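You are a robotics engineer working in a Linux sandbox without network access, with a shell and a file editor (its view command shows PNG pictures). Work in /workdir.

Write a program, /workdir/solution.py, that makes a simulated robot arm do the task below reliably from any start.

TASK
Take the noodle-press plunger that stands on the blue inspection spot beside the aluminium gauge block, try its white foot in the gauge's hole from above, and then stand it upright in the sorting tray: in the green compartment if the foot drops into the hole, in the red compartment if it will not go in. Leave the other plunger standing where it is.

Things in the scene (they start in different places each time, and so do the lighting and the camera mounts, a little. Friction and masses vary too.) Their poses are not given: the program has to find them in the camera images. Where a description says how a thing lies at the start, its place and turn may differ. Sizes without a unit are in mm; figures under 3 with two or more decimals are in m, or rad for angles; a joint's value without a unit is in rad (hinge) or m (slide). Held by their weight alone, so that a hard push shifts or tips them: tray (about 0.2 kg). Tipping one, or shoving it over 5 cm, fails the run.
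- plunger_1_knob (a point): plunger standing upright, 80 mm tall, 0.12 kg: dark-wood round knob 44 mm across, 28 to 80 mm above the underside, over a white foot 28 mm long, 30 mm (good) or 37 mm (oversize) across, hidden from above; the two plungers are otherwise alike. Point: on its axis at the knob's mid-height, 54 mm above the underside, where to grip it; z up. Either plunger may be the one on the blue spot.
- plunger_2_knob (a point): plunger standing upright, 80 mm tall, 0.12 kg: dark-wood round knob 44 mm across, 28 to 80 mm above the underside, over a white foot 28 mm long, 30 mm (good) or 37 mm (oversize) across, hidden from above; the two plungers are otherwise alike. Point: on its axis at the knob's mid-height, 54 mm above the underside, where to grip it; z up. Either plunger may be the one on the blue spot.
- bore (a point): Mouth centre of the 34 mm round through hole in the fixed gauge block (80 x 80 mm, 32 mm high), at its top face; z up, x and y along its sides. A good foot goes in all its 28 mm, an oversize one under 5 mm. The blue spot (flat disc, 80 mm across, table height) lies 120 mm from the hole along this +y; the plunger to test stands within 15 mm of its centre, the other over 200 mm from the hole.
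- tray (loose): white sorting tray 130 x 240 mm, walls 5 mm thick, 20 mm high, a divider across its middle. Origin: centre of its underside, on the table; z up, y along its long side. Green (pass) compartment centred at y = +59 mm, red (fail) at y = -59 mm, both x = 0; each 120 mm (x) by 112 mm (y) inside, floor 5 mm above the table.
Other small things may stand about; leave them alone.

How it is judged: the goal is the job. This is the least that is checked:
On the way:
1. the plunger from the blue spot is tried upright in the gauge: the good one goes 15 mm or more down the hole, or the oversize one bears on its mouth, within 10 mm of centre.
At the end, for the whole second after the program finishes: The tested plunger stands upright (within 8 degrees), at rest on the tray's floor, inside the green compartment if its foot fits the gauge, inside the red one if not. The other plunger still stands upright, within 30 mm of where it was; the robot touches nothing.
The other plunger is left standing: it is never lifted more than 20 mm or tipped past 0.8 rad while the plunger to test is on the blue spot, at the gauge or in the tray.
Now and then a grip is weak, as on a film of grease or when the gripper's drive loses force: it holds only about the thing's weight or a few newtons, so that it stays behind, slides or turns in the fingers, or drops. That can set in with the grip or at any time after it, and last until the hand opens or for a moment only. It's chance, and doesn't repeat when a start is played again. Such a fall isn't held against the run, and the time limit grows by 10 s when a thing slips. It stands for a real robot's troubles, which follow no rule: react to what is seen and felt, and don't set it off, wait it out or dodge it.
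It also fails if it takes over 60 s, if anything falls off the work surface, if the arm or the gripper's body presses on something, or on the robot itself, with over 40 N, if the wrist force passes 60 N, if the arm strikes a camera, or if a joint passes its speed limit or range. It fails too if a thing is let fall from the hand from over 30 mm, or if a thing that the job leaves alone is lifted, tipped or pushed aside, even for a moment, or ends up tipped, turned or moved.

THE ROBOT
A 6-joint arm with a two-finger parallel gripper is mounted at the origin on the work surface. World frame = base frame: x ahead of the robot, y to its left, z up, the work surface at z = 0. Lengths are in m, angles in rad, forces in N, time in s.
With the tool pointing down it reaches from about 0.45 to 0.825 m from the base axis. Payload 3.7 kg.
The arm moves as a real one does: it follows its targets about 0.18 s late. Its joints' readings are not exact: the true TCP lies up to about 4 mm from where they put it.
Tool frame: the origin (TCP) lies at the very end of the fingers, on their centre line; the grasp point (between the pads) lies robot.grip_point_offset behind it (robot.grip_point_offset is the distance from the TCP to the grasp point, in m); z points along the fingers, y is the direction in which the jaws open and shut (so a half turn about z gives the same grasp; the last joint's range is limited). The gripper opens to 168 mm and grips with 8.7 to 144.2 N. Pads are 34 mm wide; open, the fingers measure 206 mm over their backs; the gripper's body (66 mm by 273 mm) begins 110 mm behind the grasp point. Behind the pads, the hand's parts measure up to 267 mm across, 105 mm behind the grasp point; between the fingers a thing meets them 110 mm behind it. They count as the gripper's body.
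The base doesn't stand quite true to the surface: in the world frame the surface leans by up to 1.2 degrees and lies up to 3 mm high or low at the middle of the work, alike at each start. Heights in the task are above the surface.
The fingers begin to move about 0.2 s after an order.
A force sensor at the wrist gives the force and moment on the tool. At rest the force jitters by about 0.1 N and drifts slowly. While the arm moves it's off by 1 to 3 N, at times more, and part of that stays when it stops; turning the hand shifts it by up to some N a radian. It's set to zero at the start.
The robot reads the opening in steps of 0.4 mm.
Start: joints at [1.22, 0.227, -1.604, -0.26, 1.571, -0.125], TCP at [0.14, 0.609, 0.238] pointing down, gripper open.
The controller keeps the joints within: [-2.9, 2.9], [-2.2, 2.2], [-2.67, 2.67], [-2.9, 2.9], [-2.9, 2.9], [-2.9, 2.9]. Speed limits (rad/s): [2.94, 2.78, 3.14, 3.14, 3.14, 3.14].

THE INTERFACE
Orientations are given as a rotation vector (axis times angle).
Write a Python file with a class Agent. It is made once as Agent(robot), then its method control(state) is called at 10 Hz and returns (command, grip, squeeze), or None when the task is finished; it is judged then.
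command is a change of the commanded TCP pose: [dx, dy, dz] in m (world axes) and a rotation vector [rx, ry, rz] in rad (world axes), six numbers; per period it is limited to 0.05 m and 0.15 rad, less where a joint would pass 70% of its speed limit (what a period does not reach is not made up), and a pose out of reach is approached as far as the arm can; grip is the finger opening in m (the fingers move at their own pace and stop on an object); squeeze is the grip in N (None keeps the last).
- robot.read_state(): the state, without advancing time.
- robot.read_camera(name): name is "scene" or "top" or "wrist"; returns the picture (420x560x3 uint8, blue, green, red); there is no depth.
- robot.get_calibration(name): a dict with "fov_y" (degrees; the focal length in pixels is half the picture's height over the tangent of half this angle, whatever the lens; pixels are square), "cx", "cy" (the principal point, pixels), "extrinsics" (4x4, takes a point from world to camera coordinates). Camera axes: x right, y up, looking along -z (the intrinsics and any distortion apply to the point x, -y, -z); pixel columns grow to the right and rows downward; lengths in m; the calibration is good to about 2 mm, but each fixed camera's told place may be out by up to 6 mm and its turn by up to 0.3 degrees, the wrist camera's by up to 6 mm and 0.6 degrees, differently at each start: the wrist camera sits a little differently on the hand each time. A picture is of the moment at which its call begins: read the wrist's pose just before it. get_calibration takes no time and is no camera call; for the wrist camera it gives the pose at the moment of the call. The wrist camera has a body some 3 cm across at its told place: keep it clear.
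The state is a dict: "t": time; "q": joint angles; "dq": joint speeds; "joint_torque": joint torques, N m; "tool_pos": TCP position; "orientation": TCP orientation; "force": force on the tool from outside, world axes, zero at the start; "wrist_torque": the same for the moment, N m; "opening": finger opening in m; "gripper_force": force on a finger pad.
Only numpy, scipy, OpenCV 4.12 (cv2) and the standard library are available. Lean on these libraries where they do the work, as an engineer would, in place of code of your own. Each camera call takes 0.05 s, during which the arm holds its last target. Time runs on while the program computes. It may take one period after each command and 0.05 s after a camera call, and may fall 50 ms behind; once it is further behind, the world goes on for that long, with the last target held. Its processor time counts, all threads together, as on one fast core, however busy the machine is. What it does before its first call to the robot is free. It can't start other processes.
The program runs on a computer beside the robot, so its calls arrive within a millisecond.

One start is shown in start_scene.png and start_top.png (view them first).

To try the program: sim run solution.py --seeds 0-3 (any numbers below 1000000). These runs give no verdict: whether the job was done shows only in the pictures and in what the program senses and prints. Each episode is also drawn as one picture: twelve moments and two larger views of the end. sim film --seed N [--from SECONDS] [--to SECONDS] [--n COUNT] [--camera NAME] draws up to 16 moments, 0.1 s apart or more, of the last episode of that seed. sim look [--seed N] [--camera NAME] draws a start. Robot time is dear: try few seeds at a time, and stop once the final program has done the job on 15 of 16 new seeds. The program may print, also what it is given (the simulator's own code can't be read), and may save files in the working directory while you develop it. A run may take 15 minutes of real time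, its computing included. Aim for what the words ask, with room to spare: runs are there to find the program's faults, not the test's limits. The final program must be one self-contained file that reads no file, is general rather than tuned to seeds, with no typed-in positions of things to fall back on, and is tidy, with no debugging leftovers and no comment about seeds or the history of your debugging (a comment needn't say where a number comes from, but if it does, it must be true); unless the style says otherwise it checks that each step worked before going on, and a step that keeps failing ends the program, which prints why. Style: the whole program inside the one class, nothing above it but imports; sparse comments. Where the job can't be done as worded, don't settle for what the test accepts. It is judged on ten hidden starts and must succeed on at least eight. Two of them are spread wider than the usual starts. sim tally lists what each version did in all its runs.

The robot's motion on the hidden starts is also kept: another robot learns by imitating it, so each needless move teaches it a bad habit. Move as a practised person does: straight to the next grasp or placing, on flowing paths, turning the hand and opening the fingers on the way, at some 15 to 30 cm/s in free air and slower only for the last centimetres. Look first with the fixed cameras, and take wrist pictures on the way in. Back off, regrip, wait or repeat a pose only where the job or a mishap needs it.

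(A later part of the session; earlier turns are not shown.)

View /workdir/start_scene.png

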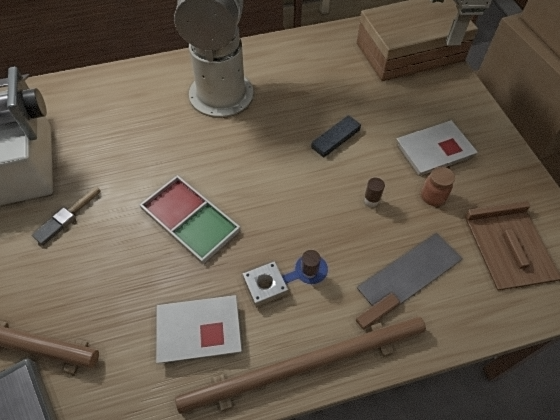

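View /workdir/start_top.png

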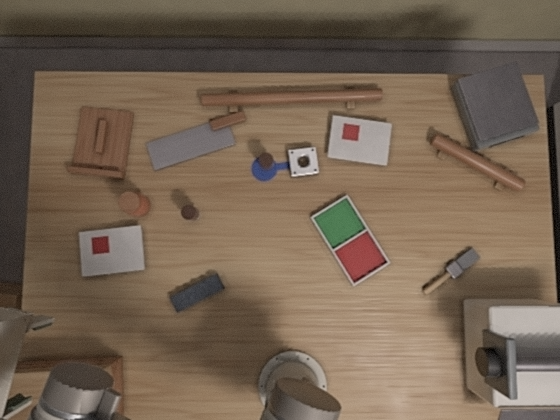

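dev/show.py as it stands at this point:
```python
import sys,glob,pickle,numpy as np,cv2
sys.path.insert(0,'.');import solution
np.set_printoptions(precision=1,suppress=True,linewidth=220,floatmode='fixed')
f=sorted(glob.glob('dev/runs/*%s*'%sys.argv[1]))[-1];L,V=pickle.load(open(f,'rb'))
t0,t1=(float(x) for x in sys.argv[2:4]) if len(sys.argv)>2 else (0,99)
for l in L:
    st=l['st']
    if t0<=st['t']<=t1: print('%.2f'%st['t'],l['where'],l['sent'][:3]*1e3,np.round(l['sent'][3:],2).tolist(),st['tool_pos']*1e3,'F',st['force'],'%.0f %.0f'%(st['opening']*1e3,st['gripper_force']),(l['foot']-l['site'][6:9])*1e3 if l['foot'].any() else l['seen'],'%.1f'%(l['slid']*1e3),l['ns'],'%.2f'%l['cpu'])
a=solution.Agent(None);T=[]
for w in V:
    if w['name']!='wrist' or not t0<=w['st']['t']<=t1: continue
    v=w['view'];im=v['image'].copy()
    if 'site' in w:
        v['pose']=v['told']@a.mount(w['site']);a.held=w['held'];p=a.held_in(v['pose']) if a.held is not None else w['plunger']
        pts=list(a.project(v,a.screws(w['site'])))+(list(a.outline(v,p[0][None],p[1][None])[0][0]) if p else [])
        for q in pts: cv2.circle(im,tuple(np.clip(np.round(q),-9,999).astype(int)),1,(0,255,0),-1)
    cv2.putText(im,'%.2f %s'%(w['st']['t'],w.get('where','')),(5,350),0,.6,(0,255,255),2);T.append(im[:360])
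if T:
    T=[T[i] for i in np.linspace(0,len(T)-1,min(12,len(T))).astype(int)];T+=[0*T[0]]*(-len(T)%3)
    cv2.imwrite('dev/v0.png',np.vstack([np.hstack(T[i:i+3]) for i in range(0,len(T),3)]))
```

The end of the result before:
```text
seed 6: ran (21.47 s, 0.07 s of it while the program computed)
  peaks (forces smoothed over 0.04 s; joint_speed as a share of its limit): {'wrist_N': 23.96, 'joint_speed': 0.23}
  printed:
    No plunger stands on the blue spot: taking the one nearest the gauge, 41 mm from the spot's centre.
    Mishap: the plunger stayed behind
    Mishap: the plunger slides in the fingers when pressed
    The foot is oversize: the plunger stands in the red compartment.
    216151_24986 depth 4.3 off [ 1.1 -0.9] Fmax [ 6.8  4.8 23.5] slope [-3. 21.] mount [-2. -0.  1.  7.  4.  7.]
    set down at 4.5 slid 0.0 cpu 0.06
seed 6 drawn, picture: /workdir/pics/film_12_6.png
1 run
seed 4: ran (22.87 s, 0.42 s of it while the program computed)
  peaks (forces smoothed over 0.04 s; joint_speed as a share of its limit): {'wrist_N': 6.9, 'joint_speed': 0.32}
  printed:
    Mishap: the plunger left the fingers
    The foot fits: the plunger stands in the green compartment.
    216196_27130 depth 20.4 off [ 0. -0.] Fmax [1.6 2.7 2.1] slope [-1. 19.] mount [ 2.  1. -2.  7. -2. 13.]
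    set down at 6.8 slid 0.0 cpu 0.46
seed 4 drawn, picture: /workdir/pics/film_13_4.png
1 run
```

```bash
cd /workdir; python3 dev/show.py 24986 4 15 | cut -c1-170; python3 dev/show.py 27130 8.5 22 | awk 'NR%2' | cut -c1-170
```

View /workdir/dev/v0.png

```text
4.07 pick/wait [475.7  82.2  43.3] [-0.14, 0.0] [475.9  82.6  44.2] F [ 0.4 -1.7 -0.1] 53 0 5 0.0 19 0.00
4.17 pick/wait [475.7  82.2  43.3] [-0.14, 0.0] [475.8  82.6  44.0] F [ 0.5 -1.6 -0.0] 46 0 5 0.0 19 0.00
4.27 pick/wait [475.7  82.2  43.3] [-0.14, 0.0] [475.7  82.6  43.8] F [ 0.7 -2.4  0.9] 45 0 5 0.0 19 0.00
4.37 pick/wait [475.7  82.2  43.3] [-0.14, 0.0] [475.7  82.6  43.8] F [ 0.7 -2.3  0.3] 45 0 5 0.0 19 0.00
4.47 pick/wait [475.7  82.2  43.3] [-0.14, 0.0] [475.7  82.6  43.8] F [ 0.7 -2.5  0.6] 45 0 5 0.0 19 0.00
4.57 pick/wait [475.7  82.2  43.3] [-0.14, 0.0] [475.6  82.6  43.7] F [ 0.7 -2.4  0.4] 45 0 5 0.0 19 0.00
4.67 try_in_gauge/carry/lift/move [475.7  82.2  45.6] [-0.14, 0.0] [475.6  82.6  43.7] F [ 0.6 -2.6  0.5] 45 0 [-23.2 115.4 -31.8] 0.0 19 0.04
4.82 try_in_gauge/carry/lift/move [475.7  82.2  55.0] [-0.14, 0.0] [475.6  82.6  43.7] F [ 0.9 -2.3  0.6] 45 0 [-23.2 115.4 -31.8] 0.0 19 0.00
4.92 try_in_gauge/carry/lift/move [475.7  82.2  65.1] [-0.14, 0.0] [474.6  82.6  43.9] F [ 0.8 -1.7 -1.4] 45 0 [-24.4 115.4 -31.6] 0.0 19 0.00
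5.02 try_in_gauge/carry/lift/move [475.7  82.2  76.5] [-0.14, 0.0] [474.0  82.6  48.7] F [ 0.5 -1.0 -1.0] 45 0 [-25.1 115.4 -26.8] 0.0 19 0.00
5.12 try_in_gauge/carry/lift/move [475.7  82.2  85.7] [-0.14, 0.0] [475.2  82.6  58.7] F [ 1.8 -2.4 -0.9] 45 0 [-23.7 115.4 -16.8] 0.0 19 0.00
5.22 try_in_gauge/carry/lift/move [475.7  82.2  91.8] [-0.14, 0.0] [476.0  82.6  69.8] F [-0.4 -1.6 -0.9] 45 0 [-22.8 115.4  -5.7] 0.0 19 0.00
5.32 recover/wait [475.7  82.2  91.8] [-0.14, 0.0] [476.6  82.6  80.5] F [ 1.0 -1.8  0.4] 45 0 [-22.4 116.6 -27.1] -31.9 23 0.06
5.47 recover/set_down/feel_down [475.7  82.2  91.4] [-0.14, 0.0] [477.3  82.6  91.4] F [ 1.1 -1.8  1.9] 45 0 [-22.7 116.6 -27.4] -43.2 27 0.05
5.62 recover/set_down/feel_down [475.8  82.2  90.4] [-0.14, 0.0] [476.0  82.6  92.0] F [ 1.0 -1.4  0.4] 45 0 [-24.4 116.6 -26.7] -43.2 27 0.00
5.72 recover/set_down/feel_down [476.0  82.3  89.5] [-0.14, 0.0] [475.6  82.6  91.6] F [ 1.0 -1.6  0.5] 45 0 [-24.9 116.6 -27.1] -43.2 27 0.00
5.82 recover/set_down/feel_down [476.1  82.3  87.7] [-0.14, 0.0] [475.4  82.6  90.9] F [ 0.0 -1.8  0.0] 45 0 [-23.6 116.4 -31.5] -46.9 31 0.05
5.97 recover/set_down/feel_down [476.2  82.4  86.5] [-0.14, 0.0] [476.2  82.7  90.2] F [ 0.6 -1.5 -0.2] 45 0 [-22.7 116.5 -32.2] -46.9 31 0.00
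6.07 recover/set_down/feel_down [476.2  82.4  85.3] [-0.14, 0.0] [476.9  82.7  89.6] F [ 0.6 -1.5  0.5] 45 0 [-21.9 116.6 -32.8] -46.9 31 0.00
6.17 recover/set_down/feel_down [476.2  82.5  83.5] [-0.14, 0.0] [476.7  82.8  88.1] F [ 0.8 -1.7  0.0] 45 0 [-22.9 116.7 -28.6] -41.2 35 0.05
6.32 recover/set_down/feel_down [476.3  82.5  82.3] [-0.14, 0.0] [476.4  82.8  86.1] F [ 0.8 -1.3 -0.0] 45 0 [-23.3 116.7 -30.6] -41.2 35 0.00
6.42 recover/set_down/feel_down [476.3  82.6  81.1] [-0.14, 0.0] [476.6  82.9  85.1] F [ 0.2 -1.7  0.5] 45 0 [-23.1 116.8 -31.6] -41.2 35 0.00
6.52 recover/set_down/wait [476.3  82.6  83.7] [-0.14, 0.0] [476.5  82.9  83.7] F [ 0.0 -1.7 -0.3] 45 0 0 -37.0 39 0.05
6.67 recover/set_down/wait [476.3  82.6  83.7] [-0.14, 0.0] [476.2  83.0  81.9] F [ 0.2 -1.6 -1.0] 45 0 0 -37.0 39 0.00
6.77 recover/set_down/wait [476.3  82.6  83.7] [-0.14, 0.0] [475.9  83.0  82.1] F [ 0.6 -1.4 -0.7] 45 0 0 -37.0 39 0.00
6.87 recover/set_down/wait [476.3  82.6  83.7] [-0.14, 0.0] [475.7  83.0  83.0] F [ 0.6 -1.7 -0.1] 55 0 0 -37.0 39 0.00
6.97 pick/move [476.4  82.6  81.9] [-0.14, 0.0] [476.2  83.0  83.9] F [ 0.7 -1.6  0.5] 70 0 1 -37.0 43 0.04
7.12 pick/move [476.5  82.6  74.6] [-0.14, 0.0] [476.3  83.0  84.1] F [ 0.3 -1.3 -0.0] 78 0 1 -37.0 43 0.00
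7.22 pick/move [476.7  82.7  66.8] [-0.14, 0.0] [477.3  83.0  84.1] F [ 0.5 -1.8  0.9] 78 0 1 -37.0 43 0.00
7.32 pick/move [477.0  82.7  54.9] [-0.14, 0.0] [478.6  83.0  80.9] F [ 0.6 -0.8  2.4] 78 0 2 -37.0 47 0.04
7.47 pick/move [477.1  82.7  49.6] [-0.14, 0.0] [476.6  83.1  68.9] F [ 0.1 -2.6 -0.1] 78 0 2 -37.0 47 0.00
7.57 pick/move [477.2  82.8  46.7] [-0.14, 0.0] [477.3  83.1  61.8] F [ 0.4 -2.7  0.5] 78 0 2 -37.0 47 0.00
7.67 pick/move [477.2  82.8  46.1] [-0.14, 0.0] [476.5  83.1  53.6] F [ 0.9 -1.3 -0.8] 78 0 3 -37.0 51 0.06
7.82 pick/wait [477.3  82.8  46.1] [-0.14, 0.0] [476.3  83.1  47.4] F [ 0.6 -1.7 -0.7] 78 0 3 -37.0 51 0.00
7.92 pick/wait [477.3  82.8  46.1] [-0.14, 0.0] [477.2  83.2  47.3] F [ 0.3 -1.8  0.1] 78 0 3 -37.0 51 0.00
8.02 pick/wait [477.3  82.8  46.0] [-0.14, 0.0] [477.8  83.2  47.5] F [ 0.6 -1.7  0.3] 78 0 3 -37.0 51 0.00
8.12 pick/wait [477.3  82.8  46.0] [-0.14, 0.0] [477.9  83.2  47.4] F [ 0.2 -1.8  0.2] 68 0 3 -37.0 51 0.00
8.22 pick/wait [477.3  82.8  46.0] [-0.14, 0.0] [477.8  83.2  47.1] F [ 0.3 -1.9  0.3] 53 0 3 -37.0 51 0.00
8.32 try_in_gauge/carry/lift/move [477.3  82.8  48.4] [-0.14, 0.0] [477.7  83.2  46.9] F [ 0.3 -1.6  2.6] 44 22 [-22.3 116.9 -29.1] 0.0 51 0.04
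8.47 try_in_gauge/carry/lift/move [477.3  82.8  57.7] [-0.14, 0.0] [477.8  83.2  46.9] F [ 0.1 -2.0  3.3] 44 22 [-22.3 116.9 -29.1] 0.0 51 0.00
8.57 try_in_gauge/carry/lift/move [477.3  82.8  67.8] [-0.14, 0.0] [476.5  83.2  47.0] F [ 1.2 -0.8 -1.0] 44 22 [-23.7 116.9 -29.0] 0.0 51 0.00
8.67 try_in_gauge/carry/lift/move [477.3  82.8  78.8] [-0.14, 0.0] [474.7  83.2  50.7] F [-0.1 -1.9 -3.2] 44 22 [-25.8 116.9 -25.3] 0.0 51 0.00
8.77 try_in_gauge/carry/lift/move [477.3  82.8  87.4] [-0.14, 0.0] [476.1  83.2  60.8] F [ 0.4 -1.6 -1.1] 44 22 [-24.2 116.9 -15.3] 0.0 51 0.00
8.87 try_in_gauge/carry [478.0  79.5  92.9] [-0.14, 0.0] [477.0  83.2  71.8] F [ 0.8 -2.3 -0.6] 44 22 [-23.0 116.9  -3.9] 0.0 55 0.04
9.02 try_in_gauge/carry [480.5  66.4  95.2] [-0.14, 0.0] [478.2  83.2  85.6] F [ 1.4 -0.5  0.6] 44 22 [-21.6 116.9   9.9] 0.0 55 0.00
9.12 try_in_gauge/carry [483.3  52.2  95.0] [-0.14, 0.0] [478.0  81.7  90.1] F [-0.1  0.4 -1.6] 44 22 [-21.9 115.4  14.3] 0.0 55 0.00
9.22 try_in_gauge/carry [488.8  23.9  94.6] [-0.14, 0.0] [479.3  74.1  93.1] F [ 0.6 -1.6 -0.9] 44 22 [-20.6 107.8  17.4] 0.0 59 0.03
9.37 try_in_gauge/carry [492.5   4.5  94.3] [-0.15, 0.0] [482.9  55.9  95.0] F [ 1.4 -0.2 -1.8] 44 22 [-17.0  89.7  19.2] 0.0 59 0.00
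9.47 try_in_gauge/move [495.6 -11.6  93.6] [-0.15, 0.0] [486.5  39.0  95.4] F [ 0.3 -0.3 -1.0] 44 22 [-13.4  72.7  19.6] 0.0 59 0.00
9.57 try_in_gauge/move [498.7 -27.5  91.3] [-0.15, 0.0] [490.4  18.3  95.1] F [ 0.8 -1.8 -1.7] 44 22 [-9.4 52.0 19.4] 0.0 62 0.03
9.72 try_in_gauge/move [499.7 -32.7  89.5] [-0.15, 0.0] [494.2  -6.2  93.6] F [ 0.2 -2.7 -2.5] 44 22 [-5.7 27.5 17.9] 0.0 62 0.00
9.82 try_in_gauge/move [499.8 -33.7  87.7] [-0.15, 0.0] [496.8 -17.7  92.8] F [ 0.5 -2.3 -0.7] 44 22 [-3.0 16.0 17.0] 0.0 62 0.00
9.92 try_in_gauge/feel_down [499.8 -33.7  85.0] [-0.15, 0.0] [498.6 -26.7  90.9] F [ 0.1 -2.1 -0.9] 44 22 [-1.2  6.9 15.2] 0.0 64 0.03
10.07 try_in_gauge/feel_down [499.8 -33.7  83.3] [-0.15, 0.0] [499.3 -31.8  88.2] F [ 0.1 -1.4 -1.1] 44 22 [-0.5  1.9 12.5] 0.0 64 0.00
10.17 try_in_gauge/feel_down [499.8 -33.7  81.4] [-0.15, 0.0] [500.6 -32.4  87.6] F [ 0.8 -1.7 -0.4] 44 22 [ 0.9  1.2 11.9] 0.0 64 0.00
10.27 try_in_gauge/feel_down [499.8 -33.7  78.2] [-0.15, 0.0] [500.9 -32.6  85.9] F [ 0.8 -1.6 -1.2] 44 22 [ 1.3  1.0 10.3] 0.0 66 0.04
10.42 try_in_gauge/feel_down [499.8 -33.7  76.5] [-0.15, 0.0] [500.2 -32.8  82.6] F [-0.4 -1.8 -1.4] 44 22 [0.5 0.8 7.0] 0.0 66 0.00
10.52 try_in_gauge/feel_down [499.8 -33.7  75.2] [-0.15, 0.0] [500.3 -33.1  80.8] F [ 0.8 -1.4 -1.0] 44 22 [0.6 0.5 5.1] 0.0 66 0.00
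10.62 try_in_gauge/feel_down [499.8 -33.7  73.4] [-0.15, 0.0] [500.0 -33.1  78.4] F [ 0.5 -1.9 -1.1] 44 22 [0.3 0.4 2.8] 0.0 68 0.03
10.77 try_in_gauge/press [499.8 -33.7  75.1] [-0.15, 0.0] [500.1 -33.3  76.3] F [-0.3 -1.9  2.5] 44 22 [0.4 0.3 0.7] 0.0 68 0.00
10.87 try_in_gauge/press [499.7 -33.8  75.0] [-0.15, 0.0] [500.5 -33.6  75.7] F [-0.4 -3.6  6.9] 44 22 [ 0.9 -0.0  0.1] 0.0 68 0.00
10.97 try_in_gauge/press [499.6 -33.9  75.0] [-0.15, 0.0] [500.6 -33.6  75.6] F [-0.7 -3.2  7.7] 44 22 [ 1.0 -0.1 -0.0] 0.0 68 0.00
11.07 try_in_gauge/press [499.6 -33.9  74.7] [-0.15, 0.0] [500.1 -33.5  75.3] F [ 0.1 -1.7  0.3] 45 0 [ 0.5  0.0 -0.4] 0.0 68 0.00
11.17 try_in_gauge/press [499.6 -33.9  74.5] [-0.15, 0.0] [499.8 -33.4  75.1] F [ 0.7 -1.8  0.2] 45 0 [ 0.1  0.1 -0.5] 0.0 68 0.00
11.27 try_in_gauge/press [499.6 -33.9  74.3] [-0.15, 0.0] [499.8 -33.4  75.2] F [ 0.6 -2.2  0.3] 45 0 [ 0.1  0.1 -0.5] 0.0 68 0.00
11.37 try_in_gauge/press [499.6 -34.0  74.0] [-0.15, 0.0] [499.6 -33.4  75.1] F [ 0.5 -2.0 -0.0] 45 0 [-0.1  0.1 -0.6] 0.0 68 0.00
11.47 try_in_gauge/press [499.6 -34.0  73.8] [-0.15, 0.0] [499.6 -33.5  75.0] F [ 0.4 -1.9  0.5] 45 0 [-0.1  0.1 -0.6] 0.0 68 0.00
11.57 try_in_gauge/press [499.6 -34.0  73.5] [-0.15, 0.0] [499.8 -33.5  75.2] F [ 0.6 -2.1  0.3] 45 0 [ 0.2  0.0 -0.5] 0.0 68 0.00
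11.67 try_in_gauge/press [499.6 -34.0  73.3] [-0.15, 0.0] [499.8 -33.6  74.8] F [ 1.0 -2.1  0.5] 45 0 [ 0.2 -0.0 -0.8] 0.0 68 0.00
11.77 try_in_gauge/press [499.6 -34.0  73.1] [-0.15, 0.0] [499.7 -33.6  74.4] F [ 1.0 -1.6  0.4] 45 0 [ 0.1 -0.0 -1.3] 0.0 68 0.00
11.87 try_in_gauge/press [499.6 -34.0  72.8] [-0.15, 0.0] [499.7 -33.6  74.0] F [ 0.8 -1.9  0.1] 45 0 [ 0.0 -0.0 -1.6] 0.0 68 0.00
11.97 try_in_gauge/press [499.6 -34.1  72.6] [-0.15, 0.0] [499.7 -33.6  73.8] F [ 0.3 -1.9  0.3] 45 0 [ 0.1 -0.0 -1.9] 0.0 68 0.00
12.07 try_in_gauge/press [499.6 -34.1  72.3] [-0.15, 0.0] [499.8 -33.6  73.5] F [ 0.1 -1.7  0.3] 45 0 [ 0.1 -0.1 -2.1] 0.0 68 0.00
12.17 try_in_gauge/press [499.6 -34.1  72.1] [-0.15, 0.0] [499.8 -33.6  73.3] F [ 0.5 -1.7  0.1] 45 0 [ 0.1 -0.1 -2.4] 0.0 68 0.00
12.27 try_in_gauge/press [499.5 -34.1  71.9] [-0.15, 0.0] [499.7 -33.6  73.0] F [ 0.2 -1.9  0.2] 45 0 [ 0.1 -0.1 -2.6] 0.0 68 0.00
12.37 try_in_gauge/press [499.5 -34.1  71.6] [-0.15, 0.0] [499.7 -33.7  72.8] F [ 0.5 -2.2  0.5] 45 0 [ 0.0 -0.1 -2.8] 0.0 68 0.00
12.47 try_in_gauge/press [499.5 -34.1  71.4] [-0.15, 0.0] [499.7 -33.7  72.6] F [ 0.5 -1.9  0.6] 45 0 [ 0.0 -0.1 -3.1] 0.0 68 0.00
12.57 try_in_gauge/press [499.5 -34.2  71.2] [-0.15, 0.0] [499.7 -33.7  72.3] F [ 0.6 -2.0  0.6] 45 0 [ 0.0 -0.1 -3.3] 0.0 68 0.00
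12.67 try_in_gauge/press [499.5 -34.2  70.9] [-0.15, 0.0] [499.7 -33.7  72.1] F [ 0.4 -2.4  0.3] 45 0 [-0.0 -0.2 -3.6] 0.0 68 0.00
12.77 recover/set_down/wait [499.5 -34.2  71.8] [-0.15, 0.0] [499.7 -33.7  71.8] F [ 0.6 -2.3  0.2] 45 0 0 0.0 70 0.05
12.92 recover/set_down/wait [499.5 -34.2  71.8] [-0.15, 0.0] [499.6 -33.8  71.5] F [ 0.5 -1.9 -0.1] 45 0 0 0.0 70 0.00
13.02 recover/set_down/wait [499.5 -34.2  71.8] [-0.15, 0.0] [499.6 -33.8  71.5] F [ 0.9 -1.8 -0.1] 45 0 0 0.0 70 0.00
13.12 recover/set_down/wait [499.5 -34.2  71.8] [-0.15, 0.0] [499.3 -33.7  71.6] F [ 0.6 -2.1 -0.1] 55 0 0 0.0 70 0.00
13.22 pick/move [499.3 -34.1  71.8] [-0.15, 0.0] [499.3 -33.7  71.8] F [ 1.0 -1.7 -0.0] 70 0 1 0.0 73 0.04
13.37 pick/wait [498.9 -33.9  71.8] [-0.15, 0.0] [499.3 -33.7  72.0] F [ 0.8 -2.1  0.1] 78 0 1 0.0 73 0.00
13.47 pick/wait [498.7 -33.8  71.8] [-0.15, 0.0] [499.4 -33.7  72.2] F [ 0.7 -2.0 -0.1] 78 0 1 0.0 73 0.00
13.57 pick/wait [498.5 -33.6  71.7] [-0.15, 0.0] [499.5 -33.8  72.5] F [ 0.6 -2.2  0.2] 78 0 1 0.0 73 0.00
13.67 pick/wait [498.4 -33.6  71.7] [-0.15, 0.0] [499.4 -33.7  72.6] F [ 0.8 -2.2  0.1] 68 0 1 0.0 73 0.00
13.77 pick/wait [498.4 -33.6  71.7] [-0.15, 0.0] [498.9 -33.6  72.4] F [ 0.7 -1.8  0.3] 53 0 1 0.0 73 0.00
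13.87 try_in_gauge/feel_down [498.4 -33.6  71.5] [-0.15, 0.0] [498.6 -33.5  72.2] F [ 0.8 -2.3  0.7] 44 22 [-0.6 -0.7 -3.5] 0.0 73 0.04
14.02 try_in_gauge/feel_down [498.4 -33.6  70.7] [-0.15, 0.0] [498.6 -33.5  72.3] F [ 0.8 -2.6  0.2] 44 22 [-0.6 -0.7 -3.5] 0.0 73 0.00
14.12 try_in_gauge/feel_down [498.5 -33.5  69.9] [-0.15, 0.0] [498.6 -33.4  72.3] F [ 0.4 -2.8 -0.1] 44 22 [-0.6 -0.6 -3.5] 0.0 73 0.00
14.22 try_in_gauge/feel_down [498.6 -33.4  68.1] [-0.15, 0.0] [498.8 -33.3  72.3] F [-0.5 -2.9  1.7] 44 22 [-0.4 -0.6 -3.7] 0.0 75 0.03
14.37 try_in_gauge/press [498.6 -33.4  70.7] [-0.15, 0.0] [499.7 -33.5  71.9] F [-5.0 -2.8 16.4] 44 22 [ 0.5 -0.8 -4.1] 0.0 75 0.00
14.47 try_in_gauge/press [498.1 -33.4  71.0] [-0.15, 0.0] [500.4 -33.6  71.7] F [-6.8 -2.1 23.5] 44 22 [ 1.3 -0.9 -4.3] 0.0 75 0.00
14.57 try_in_gauge/press [497.8 -33.5  71.2] [-0.15, 0.0] [500.2 -33.6  71.7] F [-4.5 -2.9 17.8] 44 22 [ 1.1 -0.9 -4.3] 0.0 75 0.00
14.67 try_in_gauge/press [497.7 -33.5  71.1] [-0.15, 0.0] [499.6 -33.4  71.9] F [-1.0 -4.0  7.1] 44 22 [ 0.4 -0.8 -4.1] 0.0 75 0.00
14.77 try_in_gauge/press [497.6 -33.6  70.9] [-0.15, 0.0] [499.1 -33.3  72.0] F [ 0.3 -4.1  4.3] 44 22 [-0.1 -0.6 -4.0] 0.0 75 0.00
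14.87 try_in_gauge/press [497.7 -33.8  70.7] [-0.15, 0.0] [498.8 -33.3  72.1] F [ 1.4 -4.6  5.2] 44 22 [-0.4 -0.6 -3.9] 0.0 75 0.00
14.97 try_in_gauge/press [497.7 -33.9  70.6] [-0.15, 0.0] [498.7 -33.3  72.0] F [ 1.9 -4.8  6.8] 44 22 [-0.6 -0.6 -4.0] 0.0 75 0.00
8.58 stand_at/carry/lift/move [585.9  34.5  58.1] [-0.5, 0.0] [585.8  34.9  46.8] F [ 1.1  1.8 -1.8] 43 22 [ -0.0   0.4 -22.9] 0.0 41 0.00
8.78 stand_at/carry/lift/move [585.9  34.5  73.2] [-0.5, 0.0] [585.0  35.0  54.1] F [ 1.3  2.5 -1.3] 43 22 [ -1.0   0.5 -15.5] 0.0 41 0.00
8.98 stand_at/carry [585.7  29.9  83.2] [-0.5, 0.0] [586.3  35.0  69.4] F [ 1.8  2.4 -1.9] 43 22 [ 0.5  0.4 -0.2] 0.0 41 0.02
9.23 stand_at/carry [584.1  -9.0  85.8] [-0.5, 0.0] [586.0  32.9  81.4] F [ 1.6  4.0 -1.4] 43 22 [ 0.2 -1.6 11.7] 0.0 41 0.00
9.48 stand_at/carry [581.4 -77.4  84.7] [-0.5, 0.0] [585.9  -3.9  86.9] F [ 1.6  4.8 -0.4] 43 22 [  0.1 -38.5  17.3] 0.0 41 0.00
9.68 stand_at/carry [ 578.6 -147.3   83.6] [-0.5, 0.0] [582.9 -57.7  86.0] F [ 0.5  1.1 -0.3] 43 22 [ -2.9 -92.2  16.4] 0.0 41 0.03
9.93 stand_at/carry [ 576.4 -203.2   82.7] [-0.5, 0.0] [ 580.4 -124.6   85.5] F [1.8 0.9 0.3] 52 0 [  -5.4 -159.2   15.8] 0.0 41 0.00
10.18 recover/move [ 574.7 -245.2   84.5] [-0.5, 0.0] [ 576.7 -195.3   83.7] F [-0.1  3.9  0.1] 35 0 5 0.0 41 0.00
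10.38 recover/move [ 574.7 -245.2   99.5] [-0.5, 0.0] [ 573.9 -239.2   83.5] F [ 0.6 -1.1 -1.7] 30 0 5 0.0 41 0.00
10.58 recover/move [ 574.7 -245.2  122.4] [-0.5, 0.0] [ 573.9 -243.6   93.8] F [ 1.1  1.6 -1.9] 55 0 5 0.0 41 0.00
10.78 recover/move [ 574.7 -245.2  144.5] [-0.5, 0.0] [ 575.5 -244.1  116.3] F [ 0.9  1.2 -1.2] 77 0 5 0.0 41 0.00
10.98 recover/move [ 574.7 -245.2  157.5] [-0.5, 0.0] [ 575.9 -244.4  139.7] F [1.7 2.6 0.6] 78 0 5 0.0 41 0.00
11.18 recover [ 574.7 -245.2  160.0] [-0.5, 0.0] [ 575.6 -244.1  154.3] F [0.8 1.3 0.2] 78 0 5 0.0 41 0.46
11.82 pick/move [ 573.4 -245.7  154.8] [-0.59, 0.05] [ 574.7 -244.7  160.3] F [ 0.9  2.3 -0.3] 78 0 1 0.0 41 0.05
12.07 pick/move [ 571.4 -246.6  146.4] [-0.74, 0.12] [ 574.2 -244.9  158.2] F [1.0 2.5 0.5] 78 0 1 0.0 41 0.00
12.32 pick/move [ 568.7 -247.8  135.0] [-0.94, 0.23] [ 572.3 -246.0  148.6] F [1.1 3.3 1.6] 78 0 2 0.0 41 0.00
12.53 pick/move [ 565.9 -249.1  123.5] [-1.14, 0.33] [ 570.5 -246.9  139.5] F [1.9 0.8 0.1] 78 0 3 0.0 41 0.03
12.78 pick/move [ 563.6 -250.0  114.4] [-1.3, 0.41] [ 567.6 -247.5  128.2] F [2.2 2.0 1.1] 78 0 3 0.0 41 0.00
13.03 pick/move [ 560.6 -251.2  102.9] [-1.5, 0.52] [ 563.9 -249.8  115.7] F [1.9 1.6 0.8] 78 0 4 0.0 41 0.00
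13.22 pick/move [ 558.3 -252.1   92.7] [-1.66, 0.61] [ 562.7 -250.8  107.4] F [ 2.7  0.7 -0.2] 78 0 5 0.0 41 0.03
13.47 pick/move [ 558.2 -251.3   87.4] [-1.71, 0.65] [ 559.6 -251.9   97.1] F [2.6 1.2 0.9] 78 0 5 0.0 41 0.00
13.72 pick/move [ 559.9 -242.1   74.9] [-1.71, 0.65] [ 558.1 -252.0   89.1] F [1.5 0.2 0.6] 78 0 6 0.0 41 0.00
13.93 pick/move [ 562.1 -225.9   53.6] [-1.71, 0.65] [ 559.9 -245.1   79.5] F [2.1 0.5 0.9] 78 0 7 0.0 41 0.03
14.18 pick/move [ 563.9 -212.6   36.1] [-1.72, 0.65] [ 562.2 -231.0   61.4] F [2.9 1.0 1.4] 78 0 7 0.0 41 0.00
14.43 pick/move [ 565.8 -198.1   17.3] [-1.73, 0.65] [ 563.7 -213.6   39.2] F [2.4 0.1 1.2] 78 0 8 0.0 41 0.00
14.62 pick/move [ 566.6 -191.9    9.3] [-1.73, 0.65] [ 565.5 -201.2   22.9] F [1.8 2.2 0.8] 78 0 9 0.0 41 0.03
14.88 pick/wait [ 566.6 -191.8    9.0] [-1.73, 0.65] [ 566.7 -193.2   12.2] F [ 2.7  1.1 -0.2] 78 0 9 0.0 41 0.00
15.07 pick/wait [ 566.6 -191.8    9.0] [-1.73, 0.65] [ 566.8 -191.8   10.0] F [2.1 0.5 0.2] 78 0 9 0.0 41 0.00
15.28 pick/wait [ 566.6 -191.8    9.0] [-1.73, 0.65] [ 566.9 -191.8    9.9] F [2.3 0.2 0.5] 53 0 9 0.0 41 0.00
15.53 stand_at/carry/lift/move [ 566.6 -191.8   20.7] [-1.73, 0.65] [ 567.0 -191.7    9.8] F [ 2.0 -0.2  1.9] 43 22 [ -14.1 -176.9  -14.4] 0.0 41 0.00
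15.72 stand_at/carry/lift/move [ 566.6 -191.8   44.0] [-1.73, 0.65] [ 565.0 -189.8   14.3] F [ 1.9  1.0 -2.8] 43 22 [ -16.1 -175.1   -9.8] 0.0 41 0.00
15.93 stand_at/carry/lift/move [ 566.6 -191.8   71.7] [-1.73, 0.65] [ 566.7 -191.3   36.8] F [ 2.6  0.1 -1.4] 43 22 [ -14.4 -176.6   12.6] 0.0 41 0.00
16.12 stand_at/carry/lift/move [ 566.6 -191.8   91.1] [-1.73, 0.65] [ 567.3 -191.8   64.0] F [ 2.3  1.0 -1.8] 43 22 [ -13.8 -177.1   39.8] 0.0 41 0.00
16.38 stand_at/carry [ 566.9 -200.8  100.4] [-1.74, 0.58] [ 567.8 -192.2   89.6] F [ 2.0  1.0 -0.4] 43 22 [ -13.3 -177.5   65.3] 0.0 41 0.00
16.57 stand_at/carry [ 567.5 -224.1  106.2] [-1.74, 0.38] [ 566.7 -198.0   96.8] F [ 2.8 -1.0 -2.2] 43 22 [ -14.3 -183.2   70.3] 0.0 41 0.02
16.82 stand_at/carry [ 568.1 -245.6  111.5] [-1.75, 0.2] [ 566.8 -216.6  103.4] F [ 0.7  1.1 -0.3] 43 22 [ -14.1 -202.3   69.5] 0.0 41 0.00
17.07 stand_at/carry [ 568.9 -272.4  118.3] [-1.75, -0.02] [ 568.5 -240.5  111.3] F [ 3.0  2.6 -0.7] 43 22 [ -12.6 -228.6   67.6] 0.0 41 0.00
17.27 stand_at/carry [ 569.6 -299.3  125.0] [-1.76, -0.25] [ 568.7 -264.1  116.1] F [ 2.6  0.8 -1.0] 43 22 [ -12.9 -256.1   64.4] 0.0 41 0.02
17.52 stand_at/carry [ 570.2 -320.7  130.3] [-1.77, -0.43] [ 570.0 -291.2  124.7] F [ 0.9  2.5 -0.6] 43 22 [ -12.4 -289.4   64.6] 0.0 41 0.00
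17.77 stand_at/carry [ 571.0 -347.6  137.1] [-1.77, -0.65] [ 571.1 -315.6  129.8] F [ 3.7  3.1 -2.4] 43 22 [ -12.6 -321.5   63.1] 0.0 41 0.00
17.98 stand_at/carry/move [ 571.6 -370.5  139.4] [-1.78, -0.85] [ 572.1 -339.9  136.9] F [ 2.8  2.2 -2.5] 43 22 [ -12.9 -353.7   65.9] 0.0 41 0.02
18.23 stand_at/carry/move [ 571.8 -378.5  129.2] [-1.78, -0.91] [ 572.4 -362.8  140.5] F [ 3.3  1.4 -0.8] 43 22 [ -14.3 -385.3   66.8] 0.0 41 0.00
18.48 stand_at/carry/move [ 571.8 -379.0  104.9] [-1.78, -0.92] [ 571.9 -374.6  128.1] F [ 1.5  2.7 -2.7] 43 22 [ -16.1 -402.1   53.6] 0.0 41 0.00
18.68 stand_at/set_down/move [ 571.8 -379.0   85.2] [-1.78, -0.92] [ 572.4 -377.5  112.5] F [ 1.4  2.3 -2.7] 43 22 [ -15.5 -406.0   38.0] 0.0 41 0.02
18.93 stand_at/set_down/move [ 571.8 -379.0   70.9] [-1.78, -0.92] [ 572.5 -378.4   93.0] F [ 2.4  2.1 -1.0] 43 22 [ -15.5 -407.1   18.4] 0.0 41 0.00
19.18 stand_at/set_down/move [ 571.8 -379.0   53.5] [-1.78, -0.92] [ 571.9 -378.3   73.1] F [ 2.4  2.4 -3.3] 43 22 [ -16.2 -406.9   -1.5] 0.0 41 0.00
19.38 stand_at/set_down/feel_down [ 571.8 -379.0   46.7] [-1.78, -0.92] [ 572.2 -378.5   59.0] F [ 1.9  1.8 -2.3] 43 22 [ -15.8 -407.1  -15.6] 0.0 41 0.02
19.62 stand_at/set_down/feel_down [ 571.8 -379.0   45.0] [-1.78, -0.92] [ 572.1 -378.4   49.2] F [ 2.6  2.0 -1.9] 43 22 [ -16.0 -407.0  -25.3] 0.0 41 0.00
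19.88 stand_at/set_down/feel_down [ 571.8 -379.0   42.1] [-1.78, -0.92] [ 572.2 -378.5   46.4] F [ 2.1  1.8 -2.2] 43 22 [ -15.8 -407.2  -28.1] 0.0 41 0.00
20.07 stand_at/set_down/feel_down [ 571.8 -379.0   39.1] [-1.78, -0.92] [ 572.1 -378.6   43.8] F [ 2.3  1.4 -2.1] 43 22 [ -15.9 -407.3  -30.7] 0.0 41 0.02
20.32 stand_at/set_down/wait [ 571.8 -379.0   41.0] [-1.78, -0.92] [ 572.0 -378.7   41.0] F [2.3 2.6 2.0] 43 22 0 0.0 41 0.00
20.52 stand_at/set_down/wait [ 571.8 -379.0   41.0] [-1.78, -0.92] [ 572.3 -379.2   41.0] F [ 2.2  1.4 -0.4] 43 22 0 0.0 41 0.00
20.73 stand_at/move [ 572.3 -376.9   42.6] [-1.78, -0.92] [ 572.3 -378.8   41.7] F [ 2.2  1.8 -0.6] 68 0 0 0.0 41 0.00
20.93 stand_at/move [ 574.9 -364.5   52.3] [-1.78, -0.92] [ 571.5 -378.0   41.8] F [ 1.7  0.7 -1.5] 78 0 0 0.0 41 0.00
21.12 stand_at/move [ 579.5 -343.0   69.2] [-1.78, -0.92] [ 573.5 -368.4   48.4] F [ 1.4  1.4 -1.5] 78 0 0 0.0 41 0.00
21.32 stand_at/move [ 582.6 -328.5   80.5] [-1.78, -0.92] [ 578.6 -349.6   64.3] F [ 2.8  2.0 -1.2] 78 0 0 0.0 41 0.00
21.52  [ 583.3 -325.4   82.9] [-1.78, -0.92] [ 583.4 -332.5   79.6] F [ 2.0  2.6 -0.4] 78 0 1 0.0 41 0.04
```

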